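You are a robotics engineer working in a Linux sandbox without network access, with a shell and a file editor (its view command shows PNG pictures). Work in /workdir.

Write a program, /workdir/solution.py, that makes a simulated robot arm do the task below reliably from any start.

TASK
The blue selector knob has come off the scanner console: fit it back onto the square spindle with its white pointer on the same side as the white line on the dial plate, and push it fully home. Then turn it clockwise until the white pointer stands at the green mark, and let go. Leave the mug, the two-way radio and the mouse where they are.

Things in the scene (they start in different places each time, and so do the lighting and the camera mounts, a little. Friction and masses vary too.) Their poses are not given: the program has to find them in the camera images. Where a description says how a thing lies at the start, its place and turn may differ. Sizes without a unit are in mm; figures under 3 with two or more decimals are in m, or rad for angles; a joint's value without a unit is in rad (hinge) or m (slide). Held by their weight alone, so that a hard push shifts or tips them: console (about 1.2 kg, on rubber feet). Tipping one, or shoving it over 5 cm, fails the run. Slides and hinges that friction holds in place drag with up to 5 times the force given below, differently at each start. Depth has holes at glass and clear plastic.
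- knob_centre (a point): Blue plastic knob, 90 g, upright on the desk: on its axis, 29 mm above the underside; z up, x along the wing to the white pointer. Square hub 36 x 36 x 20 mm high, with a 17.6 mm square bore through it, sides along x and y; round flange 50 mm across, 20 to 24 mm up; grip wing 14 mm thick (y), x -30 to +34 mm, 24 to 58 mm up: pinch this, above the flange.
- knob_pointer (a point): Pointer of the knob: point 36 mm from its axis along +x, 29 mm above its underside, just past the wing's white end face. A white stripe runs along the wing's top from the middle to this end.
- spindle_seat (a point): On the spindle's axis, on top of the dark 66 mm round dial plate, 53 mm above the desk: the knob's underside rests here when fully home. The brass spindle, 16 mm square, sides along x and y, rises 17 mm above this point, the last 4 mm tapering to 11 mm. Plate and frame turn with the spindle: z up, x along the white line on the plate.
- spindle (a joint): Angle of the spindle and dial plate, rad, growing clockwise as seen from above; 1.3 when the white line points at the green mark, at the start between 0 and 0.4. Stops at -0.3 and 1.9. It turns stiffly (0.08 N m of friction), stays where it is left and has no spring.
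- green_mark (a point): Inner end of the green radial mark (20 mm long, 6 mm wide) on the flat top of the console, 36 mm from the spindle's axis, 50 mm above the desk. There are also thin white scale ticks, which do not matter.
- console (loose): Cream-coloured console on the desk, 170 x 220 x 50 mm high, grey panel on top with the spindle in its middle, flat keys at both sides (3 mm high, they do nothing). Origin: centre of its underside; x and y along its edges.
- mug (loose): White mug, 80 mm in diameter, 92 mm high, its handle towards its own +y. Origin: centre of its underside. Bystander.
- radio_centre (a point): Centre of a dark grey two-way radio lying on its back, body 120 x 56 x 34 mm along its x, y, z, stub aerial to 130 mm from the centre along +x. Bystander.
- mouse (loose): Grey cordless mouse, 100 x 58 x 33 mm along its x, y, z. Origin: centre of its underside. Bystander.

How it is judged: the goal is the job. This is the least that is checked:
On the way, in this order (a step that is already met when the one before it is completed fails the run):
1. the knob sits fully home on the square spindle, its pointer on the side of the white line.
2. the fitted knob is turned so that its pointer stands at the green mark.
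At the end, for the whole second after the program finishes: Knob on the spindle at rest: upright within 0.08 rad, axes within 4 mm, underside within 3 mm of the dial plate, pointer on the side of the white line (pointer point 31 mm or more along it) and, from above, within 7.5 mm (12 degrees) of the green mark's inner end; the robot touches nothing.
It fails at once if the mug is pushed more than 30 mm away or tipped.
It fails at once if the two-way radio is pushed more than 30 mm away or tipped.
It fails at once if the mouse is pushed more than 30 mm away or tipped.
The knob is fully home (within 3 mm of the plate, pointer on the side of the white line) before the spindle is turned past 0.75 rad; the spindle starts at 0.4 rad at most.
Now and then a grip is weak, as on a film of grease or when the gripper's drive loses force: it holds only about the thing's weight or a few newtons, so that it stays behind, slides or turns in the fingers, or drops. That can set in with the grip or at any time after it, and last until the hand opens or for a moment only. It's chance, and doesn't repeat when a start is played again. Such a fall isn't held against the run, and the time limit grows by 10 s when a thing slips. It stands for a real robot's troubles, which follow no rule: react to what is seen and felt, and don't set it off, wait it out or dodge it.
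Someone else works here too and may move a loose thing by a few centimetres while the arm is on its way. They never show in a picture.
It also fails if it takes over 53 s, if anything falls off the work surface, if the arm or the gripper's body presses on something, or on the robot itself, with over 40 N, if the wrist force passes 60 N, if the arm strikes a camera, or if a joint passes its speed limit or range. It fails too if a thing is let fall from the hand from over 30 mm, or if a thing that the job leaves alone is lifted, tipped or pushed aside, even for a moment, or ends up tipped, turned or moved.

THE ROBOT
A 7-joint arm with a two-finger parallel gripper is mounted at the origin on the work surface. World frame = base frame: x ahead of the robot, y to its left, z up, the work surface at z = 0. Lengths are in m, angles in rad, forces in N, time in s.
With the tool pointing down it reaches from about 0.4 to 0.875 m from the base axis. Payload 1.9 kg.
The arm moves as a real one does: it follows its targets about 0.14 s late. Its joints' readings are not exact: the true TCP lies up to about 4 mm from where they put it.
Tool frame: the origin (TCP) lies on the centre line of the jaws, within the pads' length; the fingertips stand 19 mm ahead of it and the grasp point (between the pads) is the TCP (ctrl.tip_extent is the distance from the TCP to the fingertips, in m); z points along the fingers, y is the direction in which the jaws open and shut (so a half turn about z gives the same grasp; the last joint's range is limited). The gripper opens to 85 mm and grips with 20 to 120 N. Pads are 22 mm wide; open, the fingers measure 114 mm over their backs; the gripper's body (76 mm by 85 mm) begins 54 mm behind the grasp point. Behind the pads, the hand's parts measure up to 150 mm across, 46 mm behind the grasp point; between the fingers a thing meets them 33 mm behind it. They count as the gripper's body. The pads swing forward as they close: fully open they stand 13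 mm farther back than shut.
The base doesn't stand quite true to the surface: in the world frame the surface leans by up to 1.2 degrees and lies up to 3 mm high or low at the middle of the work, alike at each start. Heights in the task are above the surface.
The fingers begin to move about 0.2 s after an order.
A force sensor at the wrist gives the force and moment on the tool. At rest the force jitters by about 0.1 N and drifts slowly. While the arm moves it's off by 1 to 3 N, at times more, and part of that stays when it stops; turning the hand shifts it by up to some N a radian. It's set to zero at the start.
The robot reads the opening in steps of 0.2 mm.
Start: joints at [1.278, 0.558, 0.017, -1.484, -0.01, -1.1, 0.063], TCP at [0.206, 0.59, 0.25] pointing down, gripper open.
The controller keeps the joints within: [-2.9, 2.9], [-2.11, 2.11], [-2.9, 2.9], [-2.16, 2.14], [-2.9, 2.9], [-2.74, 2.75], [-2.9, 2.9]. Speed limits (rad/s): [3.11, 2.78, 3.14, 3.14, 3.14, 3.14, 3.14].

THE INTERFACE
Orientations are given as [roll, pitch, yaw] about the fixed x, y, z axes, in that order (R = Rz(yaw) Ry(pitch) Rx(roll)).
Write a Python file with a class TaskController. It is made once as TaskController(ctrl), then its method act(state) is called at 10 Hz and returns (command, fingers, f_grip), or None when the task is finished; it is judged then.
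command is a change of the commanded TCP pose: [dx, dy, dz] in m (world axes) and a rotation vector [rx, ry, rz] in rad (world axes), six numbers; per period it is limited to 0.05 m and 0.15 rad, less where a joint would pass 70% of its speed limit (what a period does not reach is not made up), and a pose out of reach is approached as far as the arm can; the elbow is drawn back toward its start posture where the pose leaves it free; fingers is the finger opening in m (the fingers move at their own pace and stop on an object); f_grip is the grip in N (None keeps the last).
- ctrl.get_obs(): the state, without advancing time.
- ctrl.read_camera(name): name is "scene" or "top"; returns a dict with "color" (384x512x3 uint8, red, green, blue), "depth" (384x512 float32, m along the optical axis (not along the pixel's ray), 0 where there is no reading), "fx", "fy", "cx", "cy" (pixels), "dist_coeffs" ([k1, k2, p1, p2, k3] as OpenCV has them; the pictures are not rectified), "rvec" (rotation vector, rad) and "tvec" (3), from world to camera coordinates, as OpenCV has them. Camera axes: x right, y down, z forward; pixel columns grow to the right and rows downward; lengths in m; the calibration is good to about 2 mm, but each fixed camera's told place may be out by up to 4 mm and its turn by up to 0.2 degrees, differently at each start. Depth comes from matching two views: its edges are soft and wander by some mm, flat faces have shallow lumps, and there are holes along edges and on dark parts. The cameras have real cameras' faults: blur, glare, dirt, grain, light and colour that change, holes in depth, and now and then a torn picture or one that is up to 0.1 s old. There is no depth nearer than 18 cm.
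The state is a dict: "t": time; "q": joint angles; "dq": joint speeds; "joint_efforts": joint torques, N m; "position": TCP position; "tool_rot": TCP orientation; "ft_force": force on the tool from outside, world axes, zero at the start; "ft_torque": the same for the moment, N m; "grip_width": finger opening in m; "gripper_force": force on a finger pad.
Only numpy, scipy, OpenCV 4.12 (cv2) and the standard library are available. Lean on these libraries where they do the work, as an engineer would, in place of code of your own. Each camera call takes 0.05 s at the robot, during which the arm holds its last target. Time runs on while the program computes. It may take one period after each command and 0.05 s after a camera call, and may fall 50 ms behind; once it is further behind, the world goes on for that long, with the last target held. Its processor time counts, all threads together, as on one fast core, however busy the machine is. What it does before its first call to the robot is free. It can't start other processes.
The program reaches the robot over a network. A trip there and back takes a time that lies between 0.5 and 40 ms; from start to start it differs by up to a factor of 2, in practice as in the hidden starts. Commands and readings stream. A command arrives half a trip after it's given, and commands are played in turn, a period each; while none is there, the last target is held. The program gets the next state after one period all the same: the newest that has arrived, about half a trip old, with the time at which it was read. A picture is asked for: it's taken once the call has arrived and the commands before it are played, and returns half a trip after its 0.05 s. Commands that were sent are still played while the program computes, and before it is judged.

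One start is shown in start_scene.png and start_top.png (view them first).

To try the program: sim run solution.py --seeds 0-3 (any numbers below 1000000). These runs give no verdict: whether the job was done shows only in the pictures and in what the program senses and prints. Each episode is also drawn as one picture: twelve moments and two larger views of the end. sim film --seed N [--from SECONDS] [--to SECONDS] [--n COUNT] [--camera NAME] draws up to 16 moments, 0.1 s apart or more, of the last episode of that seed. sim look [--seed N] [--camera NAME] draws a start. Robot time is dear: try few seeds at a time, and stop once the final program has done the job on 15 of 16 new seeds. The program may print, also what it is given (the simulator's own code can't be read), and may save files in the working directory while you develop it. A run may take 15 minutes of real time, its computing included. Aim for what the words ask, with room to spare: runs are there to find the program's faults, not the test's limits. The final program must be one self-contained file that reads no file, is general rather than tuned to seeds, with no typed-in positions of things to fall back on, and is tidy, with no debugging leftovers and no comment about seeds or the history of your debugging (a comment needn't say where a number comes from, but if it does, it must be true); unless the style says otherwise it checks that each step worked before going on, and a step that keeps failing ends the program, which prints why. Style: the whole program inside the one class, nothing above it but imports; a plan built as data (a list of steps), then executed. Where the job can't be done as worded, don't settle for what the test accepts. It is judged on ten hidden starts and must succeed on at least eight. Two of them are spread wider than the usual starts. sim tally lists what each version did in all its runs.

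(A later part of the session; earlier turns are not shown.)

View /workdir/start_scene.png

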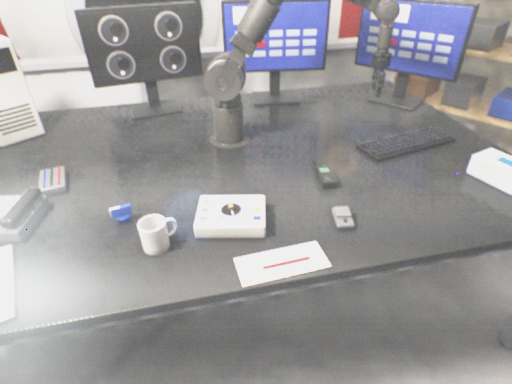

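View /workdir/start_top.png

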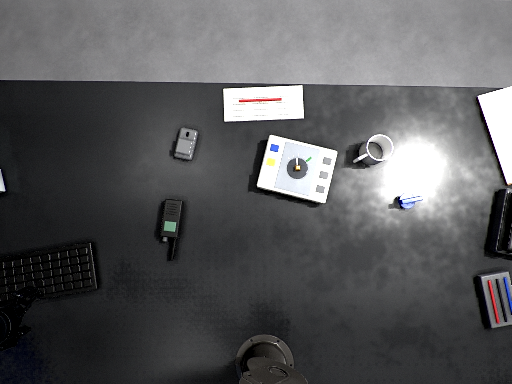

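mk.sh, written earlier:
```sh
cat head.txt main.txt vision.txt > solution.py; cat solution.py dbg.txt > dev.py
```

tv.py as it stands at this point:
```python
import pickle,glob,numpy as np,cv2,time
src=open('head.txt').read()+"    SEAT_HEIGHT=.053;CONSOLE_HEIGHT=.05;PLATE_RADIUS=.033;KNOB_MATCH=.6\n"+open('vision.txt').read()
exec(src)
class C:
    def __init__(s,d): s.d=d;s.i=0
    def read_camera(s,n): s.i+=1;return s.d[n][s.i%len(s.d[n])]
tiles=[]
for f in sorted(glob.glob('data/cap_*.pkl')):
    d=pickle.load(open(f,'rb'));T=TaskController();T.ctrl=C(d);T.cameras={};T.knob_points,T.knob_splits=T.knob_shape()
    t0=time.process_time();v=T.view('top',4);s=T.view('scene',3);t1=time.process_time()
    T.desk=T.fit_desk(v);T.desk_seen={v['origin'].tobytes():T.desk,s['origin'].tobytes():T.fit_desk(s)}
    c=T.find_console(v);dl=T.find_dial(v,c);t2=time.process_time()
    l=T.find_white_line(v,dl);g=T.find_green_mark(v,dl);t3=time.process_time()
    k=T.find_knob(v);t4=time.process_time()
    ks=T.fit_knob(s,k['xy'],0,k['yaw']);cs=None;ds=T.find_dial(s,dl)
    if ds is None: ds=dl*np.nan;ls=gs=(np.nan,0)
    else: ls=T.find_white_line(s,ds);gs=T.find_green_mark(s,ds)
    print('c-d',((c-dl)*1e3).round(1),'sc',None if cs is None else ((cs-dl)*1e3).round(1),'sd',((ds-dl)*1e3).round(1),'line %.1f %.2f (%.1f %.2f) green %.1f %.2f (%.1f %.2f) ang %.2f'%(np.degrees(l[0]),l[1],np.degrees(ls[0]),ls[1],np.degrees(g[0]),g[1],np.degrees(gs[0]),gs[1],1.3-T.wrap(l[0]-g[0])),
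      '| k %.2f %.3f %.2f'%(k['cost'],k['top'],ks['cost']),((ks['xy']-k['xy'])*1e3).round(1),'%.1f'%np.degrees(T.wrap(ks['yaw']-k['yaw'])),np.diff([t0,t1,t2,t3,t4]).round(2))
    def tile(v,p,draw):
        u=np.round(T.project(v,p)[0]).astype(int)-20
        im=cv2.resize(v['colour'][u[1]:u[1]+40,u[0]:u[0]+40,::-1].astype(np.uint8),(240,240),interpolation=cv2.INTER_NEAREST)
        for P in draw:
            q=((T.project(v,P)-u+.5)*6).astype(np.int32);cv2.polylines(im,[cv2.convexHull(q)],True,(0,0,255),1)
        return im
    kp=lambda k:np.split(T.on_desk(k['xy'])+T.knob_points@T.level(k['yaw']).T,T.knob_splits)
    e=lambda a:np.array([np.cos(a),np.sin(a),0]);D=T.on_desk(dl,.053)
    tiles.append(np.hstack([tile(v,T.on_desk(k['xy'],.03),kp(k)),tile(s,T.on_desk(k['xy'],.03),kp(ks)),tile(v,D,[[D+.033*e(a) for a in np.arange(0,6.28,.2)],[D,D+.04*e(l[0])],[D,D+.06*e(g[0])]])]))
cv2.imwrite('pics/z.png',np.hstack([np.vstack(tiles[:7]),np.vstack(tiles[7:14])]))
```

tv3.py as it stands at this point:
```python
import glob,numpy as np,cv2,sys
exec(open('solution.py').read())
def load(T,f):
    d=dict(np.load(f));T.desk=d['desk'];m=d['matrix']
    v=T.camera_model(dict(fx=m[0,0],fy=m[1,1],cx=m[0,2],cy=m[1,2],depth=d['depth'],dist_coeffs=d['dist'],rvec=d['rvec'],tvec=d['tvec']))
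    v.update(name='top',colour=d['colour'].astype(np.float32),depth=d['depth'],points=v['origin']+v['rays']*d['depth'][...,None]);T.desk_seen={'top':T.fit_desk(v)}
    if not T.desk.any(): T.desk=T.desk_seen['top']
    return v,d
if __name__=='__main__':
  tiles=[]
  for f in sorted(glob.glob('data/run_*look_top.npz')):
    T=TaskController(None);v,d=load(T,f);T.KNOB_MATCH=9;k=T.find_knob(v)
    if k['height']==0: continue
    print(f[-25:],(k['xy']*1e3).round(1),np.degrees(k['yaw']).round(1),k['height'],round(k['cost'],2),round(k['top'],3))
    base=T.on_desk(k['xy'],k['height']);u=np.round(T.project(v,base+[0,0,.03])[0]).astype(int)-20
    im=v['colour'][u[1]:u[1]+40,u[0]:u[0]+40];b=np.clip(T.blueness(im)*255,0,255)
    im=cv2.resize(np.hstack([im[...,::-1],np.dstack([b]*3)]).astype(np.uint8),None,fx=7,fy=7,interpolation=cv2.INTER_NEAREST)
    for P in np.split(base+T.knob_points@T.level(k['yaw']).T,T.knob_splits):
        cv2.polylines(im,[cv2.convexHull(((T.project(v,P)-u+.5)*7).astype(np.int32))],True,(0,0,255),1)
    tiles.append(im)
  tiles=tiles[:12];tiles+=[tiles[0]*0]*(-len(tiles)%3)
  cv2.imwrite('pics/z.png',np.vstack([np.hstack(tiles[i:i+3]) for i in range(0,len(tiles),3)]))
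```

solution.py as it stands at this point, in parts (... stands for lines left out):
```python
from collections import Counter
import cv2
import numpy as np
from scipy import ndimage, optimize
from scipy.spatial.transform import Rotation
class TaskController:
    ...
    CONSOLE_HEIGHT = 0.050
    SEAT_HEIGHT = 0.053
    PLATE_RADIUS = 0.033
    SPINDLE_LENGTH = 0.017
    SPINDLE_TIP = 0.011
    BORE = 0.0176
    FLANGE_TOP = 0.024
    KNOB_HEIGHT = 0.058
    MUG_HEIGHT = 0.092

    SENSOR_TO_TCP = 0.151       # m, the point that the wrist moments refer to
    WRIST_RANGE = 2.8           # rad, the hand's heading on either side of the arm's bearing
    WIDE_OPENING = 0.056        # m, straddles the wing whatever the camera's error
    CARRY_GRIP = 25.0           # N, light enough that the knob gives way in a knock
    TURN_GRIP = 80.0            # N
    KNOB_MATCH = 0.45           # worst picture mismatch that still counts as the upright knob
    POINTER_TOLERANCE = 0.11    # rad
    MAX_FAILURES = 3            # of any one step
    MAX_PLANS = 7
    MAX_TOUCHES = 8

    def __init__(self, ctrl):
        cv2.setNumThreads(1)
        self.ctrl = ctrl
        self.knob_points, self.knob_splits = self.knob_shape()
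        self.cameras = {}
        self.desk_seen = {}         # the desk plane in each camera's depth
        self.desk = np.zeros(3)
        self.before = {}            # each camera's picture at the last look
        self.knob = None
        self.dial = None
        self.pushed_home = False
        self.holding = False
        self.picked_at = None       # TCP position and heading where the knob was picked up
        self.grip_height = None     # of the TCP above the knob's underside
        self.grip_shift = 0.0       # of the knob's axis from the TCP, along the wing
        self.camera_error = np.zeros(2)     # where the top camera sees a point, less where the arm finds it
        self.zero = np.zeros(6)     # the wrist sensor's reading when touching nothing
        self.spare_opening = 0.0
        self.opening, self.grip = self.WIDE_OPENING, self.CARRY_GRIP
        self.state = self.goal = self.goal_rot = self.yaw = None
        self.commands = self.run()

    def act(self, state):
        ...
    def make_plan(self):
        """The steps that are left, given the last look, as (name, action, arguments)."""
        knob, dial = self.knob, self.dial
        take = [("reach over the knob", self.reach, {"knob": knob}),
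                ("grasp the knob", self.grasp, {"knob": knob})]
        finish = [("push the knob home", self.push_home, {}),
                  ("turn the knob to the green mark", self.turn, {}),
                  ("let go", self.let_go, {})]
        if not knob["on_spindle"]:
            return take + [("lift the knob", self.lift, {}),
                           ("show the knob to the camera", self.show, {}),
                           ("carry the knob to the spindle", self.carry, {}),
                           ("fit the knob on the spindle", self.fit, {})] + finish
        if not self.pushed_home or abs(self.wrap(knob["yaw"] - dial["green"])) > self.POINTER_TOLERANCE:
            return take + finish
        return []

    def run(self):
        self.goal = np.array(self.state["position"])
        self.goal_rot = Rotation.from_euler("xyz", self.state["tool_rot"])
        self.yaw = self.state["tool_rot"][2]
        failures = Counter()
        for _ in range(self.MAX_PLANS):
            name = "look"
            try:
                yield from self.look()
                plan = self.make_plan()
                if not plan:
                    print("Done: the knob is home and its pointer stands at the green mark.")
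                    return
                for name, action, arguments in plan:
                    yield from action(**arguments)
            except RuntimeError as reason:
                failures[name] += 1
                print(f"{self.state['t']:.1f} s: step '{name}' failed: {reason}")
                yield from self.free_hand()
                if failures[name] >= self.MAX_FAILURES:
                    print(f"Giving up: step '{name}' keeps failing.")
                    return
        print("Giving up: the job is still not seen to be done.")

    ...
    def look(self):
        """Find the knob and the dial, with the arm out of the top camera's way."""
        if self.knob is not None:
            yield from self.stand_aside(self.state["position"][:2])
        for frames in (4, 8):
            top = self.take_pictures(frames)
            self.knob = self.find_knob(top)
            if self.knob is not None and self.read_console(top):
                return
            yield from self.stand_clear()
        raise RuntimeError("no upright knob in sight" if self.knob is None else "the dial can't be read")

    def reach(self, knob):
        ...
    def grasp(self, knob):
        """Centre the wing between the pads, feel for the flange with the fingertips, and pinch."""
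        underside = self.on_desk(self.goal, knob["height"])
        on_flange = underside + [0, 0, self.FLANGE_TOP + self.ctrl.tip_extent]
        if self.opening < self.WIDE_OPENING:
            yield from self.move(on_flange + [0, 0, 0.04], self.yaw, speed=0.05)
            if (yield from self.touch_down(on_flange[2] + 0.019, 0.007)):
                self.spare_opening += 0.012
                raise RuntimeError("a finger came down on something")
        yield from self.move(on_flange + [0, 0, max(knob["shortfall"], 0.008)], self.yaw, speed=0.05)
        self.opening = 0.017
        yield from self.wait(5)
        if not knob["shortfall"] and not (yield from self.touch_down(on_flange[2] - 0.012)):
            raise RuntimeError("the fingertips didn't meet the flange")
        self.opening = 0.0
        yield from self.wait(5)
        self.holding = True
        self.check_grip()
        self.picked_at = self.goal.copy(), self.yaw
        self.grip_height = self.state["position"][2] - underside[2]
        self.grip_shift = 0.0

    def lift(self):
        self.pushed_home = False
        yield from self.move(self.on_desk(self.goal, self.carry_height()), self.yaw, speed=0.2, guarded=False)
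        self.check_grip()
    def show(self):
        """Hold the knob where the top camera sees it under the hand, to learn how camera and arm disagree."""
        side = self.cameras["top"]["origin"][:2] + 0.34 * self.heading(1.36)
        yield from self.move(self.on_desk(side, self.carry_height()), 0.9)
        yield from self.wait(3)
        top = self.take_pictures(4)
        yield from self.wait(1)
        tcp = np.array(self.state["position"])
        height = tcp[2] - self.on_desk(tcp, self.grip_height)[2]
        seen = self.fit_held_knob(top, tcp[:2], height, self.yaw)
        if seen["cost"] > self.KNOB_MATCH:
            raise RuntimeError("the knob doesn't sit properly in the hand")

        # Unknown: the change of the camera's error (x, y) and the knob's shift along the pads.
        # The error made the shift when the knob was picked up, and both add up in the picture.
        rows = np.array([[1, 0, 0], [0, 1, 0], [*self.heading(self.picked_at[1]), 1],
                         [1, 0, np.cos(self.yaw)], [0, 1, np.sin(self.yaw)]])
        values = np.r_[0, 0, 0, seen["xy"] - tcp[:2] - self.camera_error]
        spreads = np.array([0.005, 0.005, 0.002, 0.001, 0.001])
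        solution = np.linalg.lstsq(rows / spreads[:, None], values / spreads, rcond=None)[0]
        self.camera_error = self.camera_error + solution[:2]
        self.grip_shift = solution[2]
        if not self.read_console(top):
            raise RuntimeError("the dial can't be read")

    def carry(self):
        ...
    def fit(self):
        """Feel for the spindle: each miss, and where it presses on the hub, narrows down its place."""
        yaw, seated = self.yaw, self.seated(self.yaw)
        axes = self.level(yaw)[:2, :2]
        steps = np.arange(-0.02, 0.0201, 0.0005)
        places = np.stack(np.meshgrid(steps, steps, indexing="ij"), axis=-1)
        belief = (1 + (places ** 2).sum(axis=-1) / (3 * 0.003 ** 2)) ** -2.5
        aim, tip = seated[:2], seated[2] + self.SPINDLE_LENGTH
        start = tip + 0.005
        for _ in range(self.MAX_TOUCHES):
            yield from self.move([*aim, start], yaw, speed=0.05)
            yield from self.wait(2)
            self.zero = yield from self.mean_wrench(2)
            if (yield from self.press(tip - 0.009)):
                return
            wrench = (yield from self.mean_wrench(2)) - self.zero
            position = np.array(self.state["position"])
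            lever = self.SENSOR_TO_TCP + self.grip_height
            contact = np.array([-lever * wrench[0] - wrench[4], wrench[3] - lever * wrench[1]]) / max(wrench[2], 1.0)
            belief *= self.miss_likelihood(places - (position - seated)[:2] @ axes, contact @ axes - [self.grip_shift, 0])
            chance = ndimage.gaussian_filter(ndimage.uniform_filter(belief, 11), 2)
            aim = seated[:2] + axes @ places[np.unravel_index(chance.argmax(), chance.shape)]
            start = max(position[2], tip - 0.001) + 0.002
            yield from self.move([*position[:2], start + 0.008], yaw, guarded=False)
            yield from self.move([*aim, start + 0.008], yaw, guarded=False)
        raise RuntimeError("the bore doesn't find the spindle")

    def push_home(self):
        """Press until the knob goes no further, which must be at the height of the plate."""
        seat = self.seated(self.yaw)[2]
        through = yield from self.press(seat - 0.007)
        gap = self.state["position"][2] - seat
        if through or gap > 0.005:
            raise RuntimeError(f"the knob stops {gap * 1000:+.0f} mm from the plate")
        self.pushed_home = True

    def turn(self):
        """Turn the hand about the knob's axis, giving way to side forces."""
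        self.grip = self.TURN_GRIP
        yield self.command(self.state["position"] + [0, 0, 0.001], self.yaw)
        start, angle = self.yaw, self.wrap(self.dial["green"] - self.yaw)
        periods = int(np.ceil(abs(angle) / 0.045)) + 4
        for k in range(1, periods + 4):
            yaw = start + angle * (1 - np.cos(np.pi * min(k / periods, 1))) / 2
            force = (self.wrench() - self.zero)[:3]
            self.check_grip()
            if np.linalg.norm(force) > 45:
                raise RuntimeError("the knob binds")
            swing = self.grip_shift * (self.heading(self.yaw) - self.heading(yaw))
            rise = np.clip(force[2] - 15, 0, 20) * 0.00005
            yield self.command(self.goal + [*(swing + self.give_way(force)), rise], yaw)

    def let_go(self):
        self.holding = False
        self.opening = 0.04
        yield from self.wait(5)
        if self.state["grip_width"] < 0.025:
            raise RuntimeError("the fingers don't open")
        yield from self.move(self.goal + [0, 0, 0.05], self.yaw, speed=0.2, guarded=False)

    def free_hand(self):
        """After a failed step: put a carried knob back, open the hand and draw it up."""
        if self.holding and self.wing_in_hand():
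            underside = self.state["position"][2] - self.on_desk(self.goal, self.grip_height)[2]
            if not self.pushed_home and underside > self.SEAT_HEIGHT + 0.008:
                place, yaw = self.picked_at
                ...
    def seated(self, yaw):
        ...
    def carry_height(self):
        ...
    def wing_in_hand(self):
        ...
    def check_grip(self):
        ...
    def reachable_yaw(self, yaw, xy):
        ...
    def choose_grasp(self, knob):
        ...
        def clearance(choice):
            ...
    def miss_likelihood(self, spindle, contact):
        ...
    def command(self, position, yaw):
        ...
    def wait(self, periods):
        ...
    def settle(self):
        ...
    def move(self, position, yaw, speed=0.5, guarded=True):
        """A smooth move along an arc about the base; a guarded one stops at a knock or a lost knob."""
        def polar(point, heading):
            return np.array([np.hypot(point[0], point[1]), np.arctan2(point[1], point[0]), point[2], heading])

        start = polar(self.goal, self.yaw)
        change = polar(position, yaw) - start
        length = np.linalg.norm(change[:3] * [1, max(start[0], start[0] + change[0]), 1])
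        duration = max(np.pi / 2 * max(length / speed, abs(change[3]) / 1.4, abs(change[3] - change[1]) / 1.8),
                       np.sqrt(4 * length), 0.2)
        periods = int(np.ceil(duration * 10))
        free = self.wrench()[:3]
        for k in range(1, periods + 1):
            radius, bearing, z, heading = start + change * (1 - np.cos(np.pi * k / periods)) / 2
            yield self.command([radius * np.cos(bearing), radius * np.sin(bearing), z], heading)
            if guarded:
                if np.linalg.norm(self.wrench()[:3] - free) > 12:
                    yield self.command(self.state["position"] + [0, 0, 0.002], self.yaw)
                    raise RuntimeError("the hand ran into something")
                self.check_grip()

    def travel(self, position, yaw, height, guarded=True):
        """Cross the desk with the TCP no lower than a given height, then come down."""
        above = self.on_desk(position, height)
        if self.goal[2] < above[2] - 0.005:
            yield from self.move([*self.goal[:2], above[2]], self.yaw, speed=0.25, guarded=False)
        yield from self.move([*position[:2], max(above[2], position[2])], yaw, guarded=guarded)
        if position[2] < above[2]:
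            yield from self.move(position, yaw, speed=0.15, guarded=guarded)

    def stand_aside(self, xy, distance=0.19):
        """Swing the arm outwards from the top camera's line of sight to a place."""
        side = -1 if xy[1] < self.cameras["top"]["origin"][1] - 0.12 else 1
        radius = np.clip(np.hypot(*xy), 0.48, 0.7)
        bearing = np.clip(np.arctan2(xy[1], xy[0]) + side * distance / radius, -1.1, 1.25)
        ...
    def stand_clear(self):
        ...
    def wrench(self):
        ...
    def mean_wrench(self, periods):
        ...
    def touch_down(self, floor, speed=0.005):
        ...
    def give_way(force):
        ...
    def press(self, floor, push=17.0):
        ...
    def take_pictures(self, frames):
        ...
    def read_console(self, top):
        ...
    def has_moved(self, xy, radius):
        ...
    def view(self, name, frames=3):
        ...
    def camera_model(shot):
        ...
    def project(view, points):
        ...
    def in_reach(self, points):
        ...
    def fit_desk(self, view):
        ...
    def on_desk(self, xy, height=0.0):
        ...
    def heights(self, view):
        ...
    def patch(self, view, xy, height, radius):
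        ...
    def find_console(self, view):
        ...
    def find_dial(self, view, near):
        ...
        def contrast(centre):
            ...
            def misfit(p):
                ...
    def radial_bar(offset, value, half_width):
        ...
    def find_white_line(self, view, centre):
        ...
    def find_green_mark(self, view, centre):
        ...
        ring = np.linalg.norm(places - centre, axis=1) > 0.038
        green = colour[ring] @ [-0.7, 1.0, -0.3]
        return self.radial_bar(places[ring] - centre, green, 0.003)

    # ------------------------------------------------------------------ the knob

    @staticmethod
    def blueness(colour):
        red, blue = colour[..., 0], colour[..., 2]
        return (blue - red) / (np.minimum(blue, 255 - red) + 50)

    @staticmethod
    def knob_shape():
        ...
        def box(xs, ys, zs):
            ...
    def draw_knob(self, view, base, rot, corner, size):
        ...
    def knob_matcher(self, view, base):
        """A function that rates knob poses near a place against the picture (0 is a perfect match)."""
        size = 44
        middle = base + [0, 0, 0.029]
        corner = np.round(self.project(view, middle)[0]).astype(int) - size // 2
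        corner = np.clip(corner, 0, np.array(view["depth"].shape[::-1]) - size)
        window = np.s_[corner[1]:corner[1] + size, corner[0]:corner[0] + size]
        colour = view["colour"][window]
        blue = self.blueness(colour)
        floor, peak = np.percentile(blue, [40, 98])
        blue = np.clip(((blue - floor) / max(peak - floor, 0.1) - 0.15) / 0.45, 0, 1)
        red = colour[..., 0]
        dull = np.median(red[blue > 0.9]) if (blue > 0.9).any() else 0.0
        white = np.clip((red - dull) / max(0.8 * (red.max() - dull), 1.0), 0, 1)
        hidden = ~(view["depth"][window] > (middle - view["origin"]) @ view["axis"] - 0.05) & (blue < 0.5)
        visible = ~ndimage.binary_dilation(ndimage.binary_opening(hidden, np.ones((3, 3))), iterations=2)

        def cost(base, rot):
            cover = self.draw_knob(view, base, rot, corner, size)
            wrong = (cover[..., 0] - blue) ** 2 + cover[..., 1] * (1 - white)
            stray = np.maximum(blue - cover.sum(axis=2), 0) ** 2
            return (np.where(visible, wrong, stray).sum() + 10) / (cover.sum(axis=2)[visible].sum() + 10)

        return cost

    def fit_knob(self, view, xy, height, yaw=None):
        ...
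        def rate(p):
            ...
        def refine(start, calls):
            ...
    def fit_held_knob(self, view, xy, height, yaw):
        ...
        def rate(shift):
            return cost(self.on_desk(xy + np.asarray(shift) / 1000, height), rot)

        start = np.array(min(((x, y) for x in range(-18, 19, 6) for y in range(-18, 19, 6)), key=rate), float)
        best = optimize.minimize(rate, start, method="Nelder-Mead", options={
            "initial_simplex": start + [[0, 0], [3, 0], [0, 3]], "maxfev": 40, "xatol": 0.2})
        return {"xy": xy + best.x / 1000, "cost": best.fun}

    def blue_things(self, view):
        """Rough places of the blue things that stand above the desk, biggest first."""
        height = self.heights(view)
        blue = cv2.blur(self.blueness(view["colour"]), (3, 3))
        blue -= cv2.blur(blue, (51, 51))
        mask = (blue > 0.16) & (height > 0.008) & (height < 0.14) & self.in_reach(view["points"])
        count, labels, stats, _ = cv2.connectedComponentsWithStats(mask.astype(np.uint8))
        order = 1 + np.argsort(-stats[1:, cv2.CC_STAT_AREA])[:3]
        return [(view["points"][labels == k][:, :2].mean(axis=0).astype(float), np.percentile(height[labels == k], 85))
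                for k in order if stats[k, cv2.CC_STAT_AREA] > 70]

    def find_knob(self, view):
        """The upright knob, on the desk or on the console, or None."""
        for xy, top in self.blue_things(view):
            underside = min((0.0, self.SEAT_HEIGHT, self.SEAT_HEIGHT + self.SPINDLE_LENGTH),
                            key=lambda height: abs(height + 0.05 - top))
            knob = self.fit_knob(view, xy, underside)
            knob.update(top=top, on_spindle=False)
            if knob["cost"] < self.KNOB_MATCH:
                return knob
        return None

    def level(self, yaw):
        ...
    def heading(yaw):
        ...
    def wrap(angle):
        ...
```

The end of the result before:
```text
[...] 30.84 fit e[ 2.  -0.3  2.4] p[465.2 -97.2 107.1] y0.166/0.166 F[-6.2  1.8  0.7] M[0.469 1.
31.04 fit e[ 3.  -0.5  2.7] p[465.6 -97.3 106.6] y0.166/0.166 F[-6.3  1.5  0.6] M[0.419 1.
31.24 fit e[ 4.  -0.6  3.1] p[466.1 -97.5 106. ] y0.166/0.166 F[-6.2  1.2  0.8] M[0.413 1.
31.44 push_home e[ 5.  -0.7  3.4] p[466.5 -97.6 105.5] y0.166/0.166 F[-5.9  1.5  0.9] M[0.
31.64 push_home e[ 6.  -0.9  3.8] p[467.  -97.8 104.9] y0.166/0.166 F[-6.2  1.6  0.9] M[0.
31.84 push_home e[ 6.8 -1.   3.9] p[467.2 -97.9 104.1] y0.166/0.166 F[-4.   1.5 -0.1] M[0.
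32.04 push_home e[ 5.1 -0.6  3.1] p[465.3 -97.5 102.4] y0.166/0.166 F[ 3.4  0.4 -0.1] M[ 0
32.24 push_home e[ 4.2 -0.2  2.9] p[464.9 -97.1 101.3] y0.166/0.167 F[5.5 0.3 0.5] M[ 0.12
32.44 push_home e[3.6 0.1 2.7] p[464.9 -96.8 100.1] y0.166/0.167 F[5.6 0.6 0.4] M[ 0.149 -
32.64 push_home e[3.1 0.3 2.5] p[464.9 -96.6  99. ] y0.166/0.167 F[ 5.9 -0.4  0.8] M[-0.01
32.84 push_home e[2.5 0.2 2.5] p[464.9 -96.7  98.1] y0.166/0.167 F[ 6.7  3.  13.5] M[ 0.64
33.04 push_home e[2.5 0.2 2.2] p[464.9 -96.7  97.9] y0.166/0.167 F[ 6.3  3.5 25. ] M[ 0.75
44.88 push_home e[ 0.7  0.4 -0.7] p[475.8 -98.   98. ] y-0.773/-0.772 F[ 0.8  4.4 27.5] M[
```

```bash
cd /workdir; cat > ed.py <<'E'
import re
class F:
    def __init__(s,p): s.p=p;s.s=open(p).read()
    def rep(s,a,b):
        assert s.s.count(a)==1,(s.s.count(a),a); s.s=s.s.replace(a,b)
    def fn(s,name,new):
        m=re.search(r'    (@staticmethod\n    )?def %s\(.*?\n\n(?=    (def |@|# ---))'%name,s.s,re.S); s.s=s.s[:m.start()]+new+('\n' if new else '')+s.s[m.end():]
    def save(s): open(s.p,'w').write(s.s)
E
python3 - <<'E'
from ed import F
m=F('main.txt')
m.rep('''        self.goal = np.array(self.state["position"])
        self.goal_rot = Rotation.from_euler("xyz", self.state["tool_rot"])
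        self.yaw = self.state["tool_rot"][2]
''','''        self.survey_desk()
        state = self.ctrl.get_obs()
        self.goal = np.array(state["position"])
        self.goal_rot = Rotation.from_euler("xyz", state["tool_rot"])
        self.yaw = state["tool_rot"][2]
''')
m.fn('take_pictures','''    def survey_desk(self):
        """Fit the desk in both cameras' depth, and take the mean of the two as the true one."""
        self.desk_seen = {name: self.fit_desk(self.view(name, 2)) for name in ("top", "scene")}
        self.desk = np.mean(list(self.desk_seen.values()), axis=0)
        middle = self.on_desk(self.cameras["top"]["origin"])[2]
        self.desk[2] += np.clip(middle, -0.003, 0.003) - middle

    def take_pictures(self, frames):
        """Look with both cameras, keep the pictures for later comparison, and return the top one."""
        self.before = {"top": self.view("top", frames), "scene": self.view("scene", 2)}
        return self.before["top"]
''')
m.rep('''        if not self.pushed_home or abs(self.wrap(knob["yaw"] - dial["green"])) > self.POINTER_TOLERANCE:
''','''        tolerance = self.POINTER_TOLERANCE[self.state["t"] > self.LAST_CORRECTION]
        if not self.pushed_home or abs(self.wrap(knob["yaw"] - dial["green"])) > tolerance:
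''')
m.rep('''    POINTER_TOLERANCE = 0.11    # rad
''','''    TWIST_COMPLIANCE = 0.35     # rad by which the knob lags the hand per N m of turning moment
    POINTER_TOLERANCE = {False: 0.11, True: 0.18}   # rad, before and after LAST_CORRECTION
    LAST_CORRECTION = 42.0      # s, the latest start of a regrasp that still ends in time
''')
m.rep('''        self.grip_height = self.state["position"][2] - underside[2]
        self.grip_shift = 0.0
''','''        self.grip_shift = 0.0
        self.grip_height = self.state["position"][2] - underside[2]
        if knob["on_spindle"]:
            self.grip_height = self.flange_height or self.grip_height
        elif not knob["shortfall"] and knob["height"] == 0:
            self.flange_height = self.grip_height
''')
m.rep('''        self.grip_shift = 0.0       #''','''        self.flange_height = None   # the same, with the fingertips on the flange
        self.grip_shift = 0.0       #''')
m.rep('0.34 * self.heading','0.38 * self.heading')
m.rep('''            yield from self.move([*aim, start], yaw, speed=0.05)
            yield from self.wait(2)
            self.zero = yield from self.mean_wrench(2)
''','''            yield from self.descend(start)
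''')
m.rep('''        aim, tip = seated[:2], seated[2] + self.SPINDLE_LENGTH
        start = tip + 0.005''','''        tip = seated[2] + self.SPINDLE_LENGTH
        start = tip + 0.004''')
m.rep('''max(position[2], tip - 0.001) + 0.002''','''max(position[2], tip - 0.001) + 0.0015''')
m.rep('''            yield from self.move([*aim, start + 0.008], yaw, guarded=False)
''','''            yield from self.move([*aim, start + 0.008], yaw, guarded=False)
            yield from self.wait(2)
''')
m.rep('''        self.pushed_home = True
''','''        self.pushed_home = True
        self.camera_error = self.camera_error + (self.seated(self.yaw) - self.state["position"])[:2]
''')
m.fn('turn','''    def turn(self):
        """Turn the hand about the knob's axis, and on by as much as the load makes the knob lag."""
        self.grip = self.TURN_GRIP
        yield self.command([*self.goal[:2], self.state["position"][2] - 0.0005], self.yaw)
        green = self.yaw + self.wrap(self.dial["green"] - self.yaw)
        moments, rate, arrived = [0.0] * 5, 0.0, 0
        for _ in range(60):
            wrench = self.wrench() - self.zero
            self.check_grip()
            if np.linalg.norm(wrench[:3]) > 45 or abs(wrench[5]) > 1.0:
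                raise RuntimeError("the knob binds")
            arm = self.grip_shift * self.heading(self.yaw)
            moments = moments[1:] + [wrench[5] - arm[0] * wrench[1] + arm[1] * wrench[0]]
            rest = green - self.TWIST_COMPLIANCE * np.median(moments) - self.yaw
            if arrived or abs(rest) < 0.01:
                arrived, rest = arrived + 1, 0.0
                if arrived > 2:
                    return
            rate = min(rate + 0.012, 0.06, 0.45 * abs(rest) + 0.004, abs(rest))
            yaw = self.yaw + np.sign(rest) * rate
            swing = arm - self.grip_shift * self.heading(yaw)
            rise = np.clip(wrench[2] - 30, 0, 15) * 0.00005
            yield self.command(self.goal + [*(swing + self.give_way(wrench[:3])), rise], yaw)
        raise RuntimeError("the pointer doesn't get to the mark")
''')
m.fn('give_way','''    def give_way(self, force):
        """One period's sideways step with the force; none under load or while the joints stick."""
        step = np.sign(force[:2]) * np.clip(np.abs(force[:2]) - 3, 0, 5) * 0.00007
        lead = (self.goal - self.state["position"])[:2] * np.sign(step)
        return step * (lead < 0.001) * (force[2] < 10)
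''')
m.rep('''        duration = max(np.pi / 2 * max(length / speed, abs(change[3]) / 1.4, abs(change[3] - change[1]) / 1.8),
                       np.sqrt(4 * length), 0.2)
        periods = int(np.ceil(duration * 10))
''','''        cruise = int(np.ceil(10 * max(length / speed, abs(change[3]) / 1.35, abs(change[3] - change[1]) / 1.7,
                                      np.sqrt(length), 0.1)))
        pace = np.convolve(np.ones(cruise), np.ones(min(cruise, 5)))
''')
m.rep('''        for k in range(1, periods + 1):
            radius, bearing, z, heading = start + change * (1 - np.cos(np.pi * k / periods)) / 2
''','''        for share in np.cumsum(pace) / pace.sum():
            radius, bearing, z, heading = start + change * share
''')
m.rep('''            if guarded:
                if np.linalg.norm(self.wrench()[:3] - free) > 12:
                    yield self.command(self.state["position"] + [0, 0, 0.002], self.yaw)
                    raise RuntimeError("the hand ran into something")
                self.check_grip()
''','''            if guarded:
                yield from self.guard(free)

    def descend(self, height):
        """Sink to a height, slowing to a creep without stopping (the joints would stick); zero the sensor."""
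        readings, step = [self.wrench()], 0.0
        while self.goal[2] > height:
            step = min(step + 0.0012, 0.005, 0.0005 + 0.25 * (self.goal[2] - height))
            yield self.command(self.goal - [0, 0, step], self.yaw)
            yield from self.guard(readings[0][:3])
            readings.append(self.wrench())
        self.zero = np.median(readings[-5:], axis=0)

    def guard(self, free):
        """Stop if the force has left its free reading, or the knob has left the hand."""
        if np.linalg.norm(self.wrench()[:3] - free) > 12:
            yield self.command(self.state["position"] + [0, 0, 0.004], self.yaw)
            raise RuntimeError("the hand ran into something")
        self.check_grip()
''')
m.rep('''            yield from self.move(on_flange + [0, 0, 0.04], self.yaw, speed=0.05)
''','''            yield from self.descend(on_flange[2] + 0.038)
''')
m.save()
v=F('vision.txt')
v.rep('''        red, blue = colour[..., 0], colour[..., 2]
        return (blue - red) / (np.minimum(blue, 255 - red) + 50)''','''        """How blue each pixel is against the picture's own colour cast, in shade and in glare alike."""
        red, blue = colour[..., 0], colour[..., 2]
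        cast = min(np.percentile((red[::2, ::2] + 10) / (blue[::2, ::2] + 10), 28), 1.0)
        return np.maximum(cast * (blue + 10) - (red + 10), 0) / (np.minimum(blue, 255 - red) + 50)''')
v.fn('blue_things','''    def blue_things(self, view):
        """Rough place and height of the blue things that stand above the desk, biggest first."""
        height = self.heights(view)
        blue = cv2.blur(self.blueness(view["colour"]), (3, 3))
        mask = (blue > 0.12) & (height > 0.008) & (height < 0.14) & self.in_reach(view["points"])
        _, labels, stats, _ = cv2.connectedComponentsWithStats(mask.astype(np.uint8))
        things = []
        for label in 1 + np.flatnonzero(stats[1:, cv2.CC_STAT_AREA] > 80):
            blob = labels == label
            blob &= blue > 0.5 * np.sort(blue[blob])[-20]
            place = view["points"][blob][:, :2].mean(axis=0).astype(float)
            things.append((blue[blob].sum(), place, np.percentile(height[blob], 85)))
        return [thing[1:] for thing in sorted(things, key=lambda thing: -thing[0])[:3]]
''')
v.save()
E
sh mk.sh; python3 tv3.py; sed -i "s/T.desk_seen={v\['origin'\].tobytes():T.desk,s\['origin'\].tobytes():T.fit_desk(s)}/T.desk_seen={'top':T.desk,'scene':T.fit_desk(s)}/" tv.py; cp pics/z.png pics/z2.png; python3 tv.py | cut -d' ' -f1,6-
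```

View /workdir/pics/z2.png

```text
038_22548_09_look_top.npz [639.7  18.9] -50.6 0.053 0.19 0.102
038_22549_13_look_top.npz [482.7 -94.6] -44.8 0.053 0.21 0.102
038_22549_17_look_top.npz [481.9 -95.4] -46.0 0.053 0.23 0.1
038_22551_12_look_top.npz [458.7   2.9] -25.3 0.053 0.1 0.1
038_22551_16_look_top.npz [456.8  -1.2] -29.3 0.053 0.13 0.099
130_22547_09_look_top.npz [621.6 129.6] -17.1 0.053 0.31 0.1
130_22547_11_look_top.npz [622.  129.1] -16.0 0.053 0.13 0.1
130_22547_13_look_top.npz [622. 129.] -16.3 0.053 0.13 0.1
130_22547_15_look_top.npz [622.3 128.7] -15.1 0.053 0.14 0.099
130_22547_17_look_top.npz [622.  129.1] -16.2 0.053 0.13 0.1
130_22547_21_look_top.npz [621.2 127.2] -18.1 0.053 0.38 0.098
Traceback (most recent call last):
  File "/workdir/tv.py", line 14, in <module>
    k=T.find_knob(v);t4=time.process_time()
  File "<string>", line 259, in find_knob
AttributeError: 'TaskController' object has no attribute 'SPINDLE_LENGTH'
```

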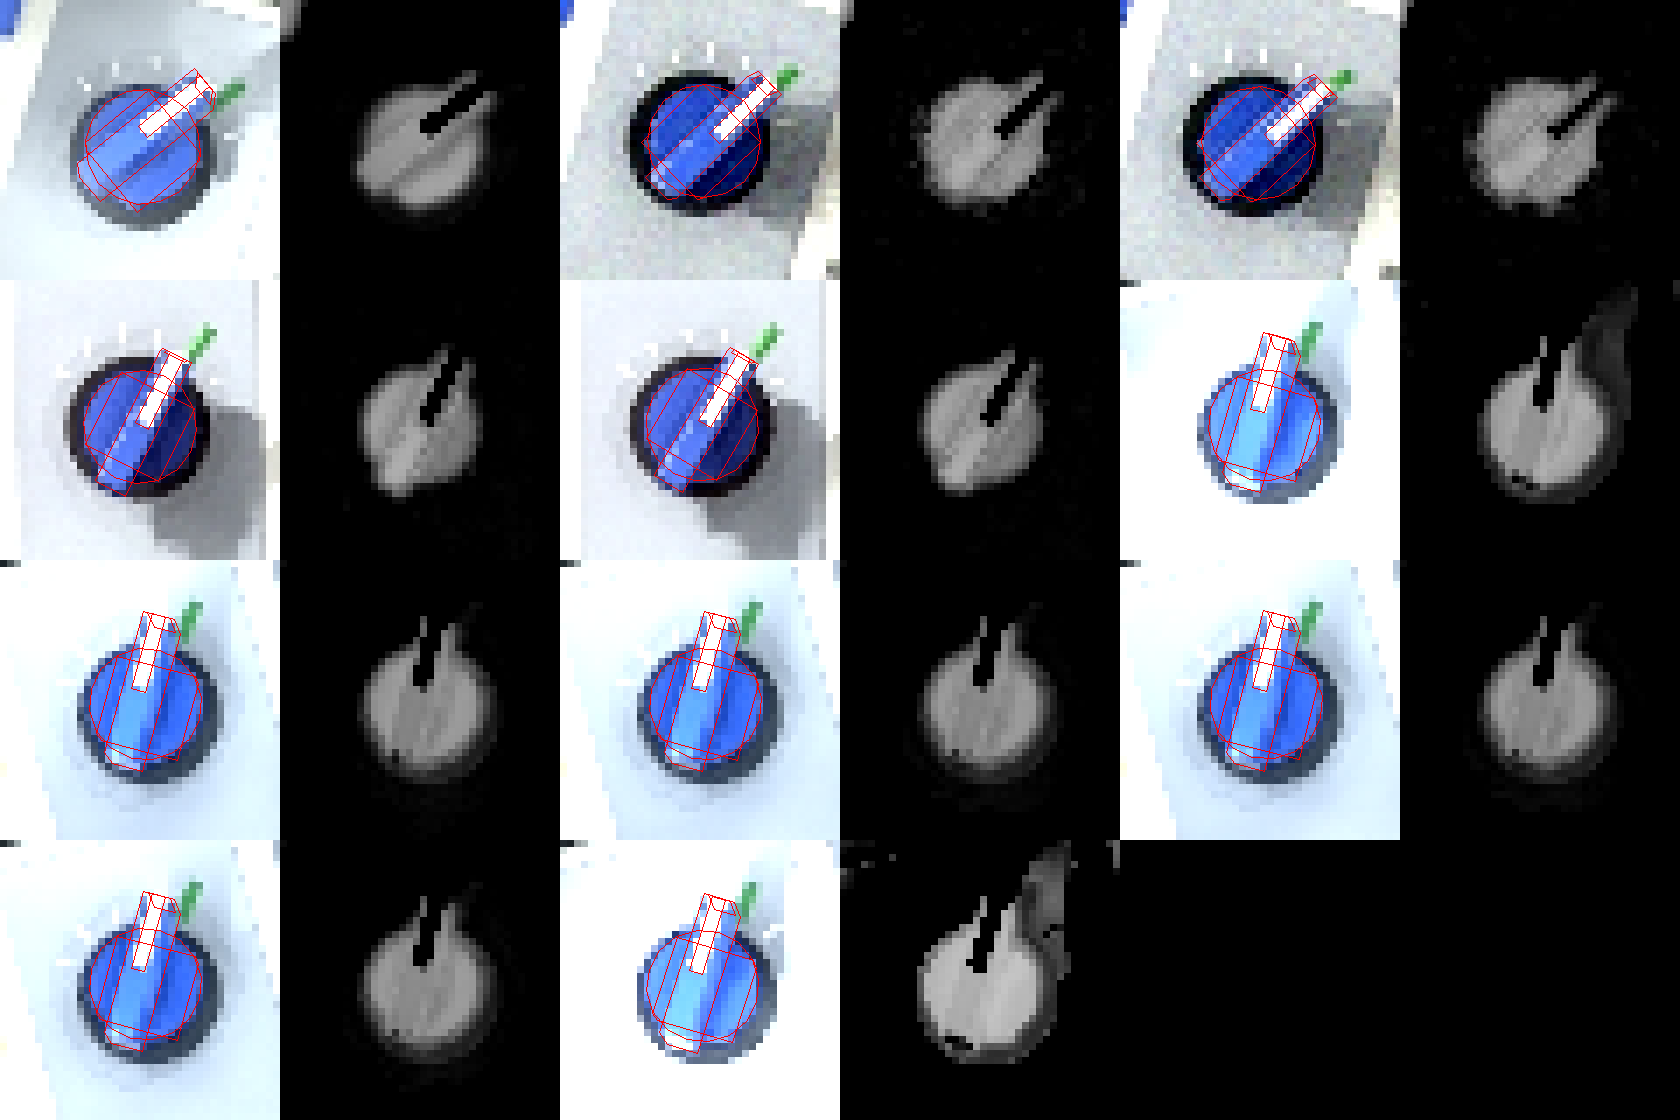

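```bash
cd /workdir; python3 - <<'E'
from ed import F
v=F('vision.txt')
v.rep('''        blue = self.blueness(colour)
        floor, peak''','''        blue = self.blueness(view)[window]
        floor, peak''')
v.rep('''    def blueness(colour):''','''    def blueness(view):''')
v.rep('''red, blue = colour[..., 0], colour[..., 2]
        cast = min(np.percentile((red[::2, ::2] + 10) / (blue[::2, ::2] + 10), 28), 1.0)''','''red, blue = view["colour"][..., 0], view["colour"][..., 2]
        cast = min(np.median((red[::4, ::4] + 10) / (blue[::4, ::4] + 10)), 1.0)''')
v.rep('self.blueness(view["colour"])','self.blueness(view)')
v.rep('''0.45, 0, 1)
''','''0.45, 0, 1)
        blue *= np.hypot(*(np.indices(blue.shape) - size // 2)) < 18
''')
v.save()
E
sh mk.sh; sed -i 's/b=np.clip(T.blueness(im)\*255,0,255)/b=np.clip(T.blueness(v)[u[1]:u[1]+40,u[0]:u[0]+40]*255,0,255)/' tv3.py; python3 tv3.py; sed -i 's/SEAT_HEIGHT=.053;/SEAT_HEIGHT=.053;SPINDLE_LENGTH=.017;/' tv.py;  python3 tv.py | cut -d'|' -f2; mkdir -p old; mv data/run_* old; sim run dev.py --seeds 4-7
```

```text
038_22548_09_look_top.npz [639.4  19.5] -51.3 0.053 0.09 0.102
038_22549_13_look_top.npz [482.7 -95.3] -45.0 0.053 0.11 0.101
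038_22549_17_look_top.npz [481.9 -96.1] -43.8 0.053 0.12 0.101
038_22551_12_look_top.npz [458.7   3.1] -27.0 0.053 0.1 0.1
038_22551_16_look_top.npz [456.5  -1.2] -28.9 0.053 0.1 0.099
130_22547_09_look_top.npz [622.7 128.9] -15.8 0.053 0.13 0.1
130_22547_11_look_top.npz [622.  129.3] -16.0 0.053 0.13 0.1
130_22547_13_look_top.npz [621.9 129.1] -15.9 0.053 0.13 0.1
130_22547_15_look_top.npz [622.2 128.9] -15.4 0.053 0.14 0.099
130_22547_17_look_top.npz [621.9 129.3] -16.0 0.053 0.13 0.1
130_22547_21_look_top.npz [621.1 127.2] -18.1 0.053 0.14 0.098
 k 0.12 0.050 0.09 [0.3 4.3] 1.9 [0.08 0.03 0.01 0.04]
 k 0.09 0.050 0.13 [ 0.8 -0.3] -1.4 [0.08 0.02 0.   0.04]
 k 0.10 0.049 0.11 [-10.8  -0.8] 3.5 [0.07 0.03 0.01 0.04]
 k 0.13 0.043 0.10 [ 5.3 -7. ] -1.1 [0.07 0.02 0.01 0.04]
 k 0.09 0.049 0.34 [-2.3 -0.9] 1.8 [0.07 0.02 0.   0.04]
 k 0.14 0.047 0.11 [-12.    0.9] 1.2 [0.08 0.02 0.   0.04]
 k 0.10 0.048 0.21 [-20.4   7.3] -7.4 [0.07 0.02 0.   0.04]
 k 0.09 0.053 0.14 [-11.5   1. ] -0.6 [0.07 0.02 0.   0.04]
 k 0.35 0.049 0.07 [-0.5 -6.4] -3.1 [0.06 0.02 0.01 0.04]
 k 0.12 0.046 0.16 [-4.3  3.8] -0.6 [0.07 0.02 0.01 0.04]
 k 0.12 0.047 0.10 [22.1 -2.8] -4.8 [0.06 0.02 0.01 0.04]
 k 0.16 0.054 0.21 [-4.2 -6.2] -0.8 [0.07 0.02 0.01 0.04]
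 k 0.10 0.044 0.11 [ 8.9 -3.7] -0.2 [0.07 0.03 0.01 0.04]
 k 0.12 0.048 0.09 [-23.9   2.5] -2.0 [0.08 0.02 0.01 0.04]
seed 4: ran (26.65 s)
  peaks (forces smoothed over 0.04 s; joint_speed as a share of its limit): {'wrist_N': 49.64, 'joint_speed': 0.22}
  printed:
    data/run_1799222199220_817
    0.0 look knob [ 491.2 -185.2] yaw -2.0 cost 0.09 top 48 | dial [556.    6.5] line 9.5 green 308.0
    4.0 reach open 0.056 short 0.000 relyaw 0.33
    8.9 grasp gh 41.1
       held [ 0.2 -0.5] cost 0.14 h 0.1041
    12.6 show e [ 0.4 -0.2] g -0.4
    20.2 push_home off [-0.  -0.   0.1] dyaw 0.0
    24.8 look knob [555.9   5. ] yaw -52.4 cost 0.09 top 101 | dial [555.9   5. ] line 9.5 green 308.0
    Done: the knob is home and its pointer stands at the green mark.
seed 5: ran (27.52 s)
  peaks (forces smoothed over 0.04 s; joint_speed as a share of its limit): {'wrist_N': 47.8, 'joint_speed': 0.46}
  printed:
    data/run_1799222199213_818
    0.0 look knob [ 633.7 -221.2] yaw 145.4 cost 0.14 top 48 | dial [598.6 -33.6] line 28.0 green 315.5
    4.0 reach open 0.056 short 0.000 relyaw 2.87
    7.8 grasp gh 46.9
       held [2.4 6.2] cost 0.26 h 0.1042
    11.7 show e [2.9 6.2] g -0.6
       miss 15.8 at [ 0.4 -0.5 19.1] cop [ 1.6 11.3]
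    20.8 push_home off [-0.  -0.   3.3] dyaw 0.0
    25.8 look knob [598.9 -36.4] yaw -45.5 cost 0.19 top 102 | dial [598.9 -36.4] line 27.5 green 315.5
    Done: the knob is home and its pointer stands at the green mark.
seed 6: ran (27.12 s)
  peaks (forces smoothed over 0.04 s; joint_speed as a share of its limit): {'wrist_N': 50.28, 'joint_speed': 0.23}
  printed:
    data/run_1799222199229_819
    0.0 look knob [ 438.2 -327.7] yaw -42.8 cost 0.09 top 51 | dial [572.1  73.2] line 9.5 green 318.5
    4.4 reach open 0.056 short 0.000 relyaw -0.10
    9.1 grasp gh 44.1
       held [-3.7 -4. ] cost 0.12 h 0.1041
    13.2 show e [-3.  -3.4] g -0.8
    21.0 push_home off [ 0.  -0.   0.2] dyaw 0.0
    25.3 look knob [571.9  73.4] yaw -43.3 cost 0.14 top 100 | dial [571.9  73.4] line 9.0 green 318.5
    Done: the knob is home and its pointer stands at the green mark.
seed 7: ran (24.28 s)
  peaks (forces smoothed over 0.04 s; joint_speed as a share of its limit): {'wrist_N': 48.79, 'joint_speed': 0.32}
  printed:
    data/run_1799222199230_816
    0.0 look knob [525.8 379.1] yaw 87.5 cost 0.09 top 47 | dial [601.5  45.7] line 21.5 green 314.0
    2.7 reach open 0.056 short 0.000 relyaw 0.90
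    7.2 grasp gh 43.1
       held [ 0.1 -0.7] cost 0.13 h 0.1053
    9.9 show e [-0.  -0.8] g 0.2
    17.6 push_home off [-0. -0.  0.] dyaw 0.0
    22.5 look knob [602.7  45.6] yaw -46.9 cost 0.10 top 103 | dial [602.7  45.6] line 21.5 green 314.0
    Done: the knob is home and its pointer stands at the green mark.
seed 4 drawn, picture: /workdir/pics/film_29_4.png
seed 5 drawn, picture: /workdir/pics/film_29_5.png
seed 6 drawn, picture: /workdir/pics/film_29_6.png
seed 7 drawn, picture: /workdir/pics/film_29_7.png
4 run
```

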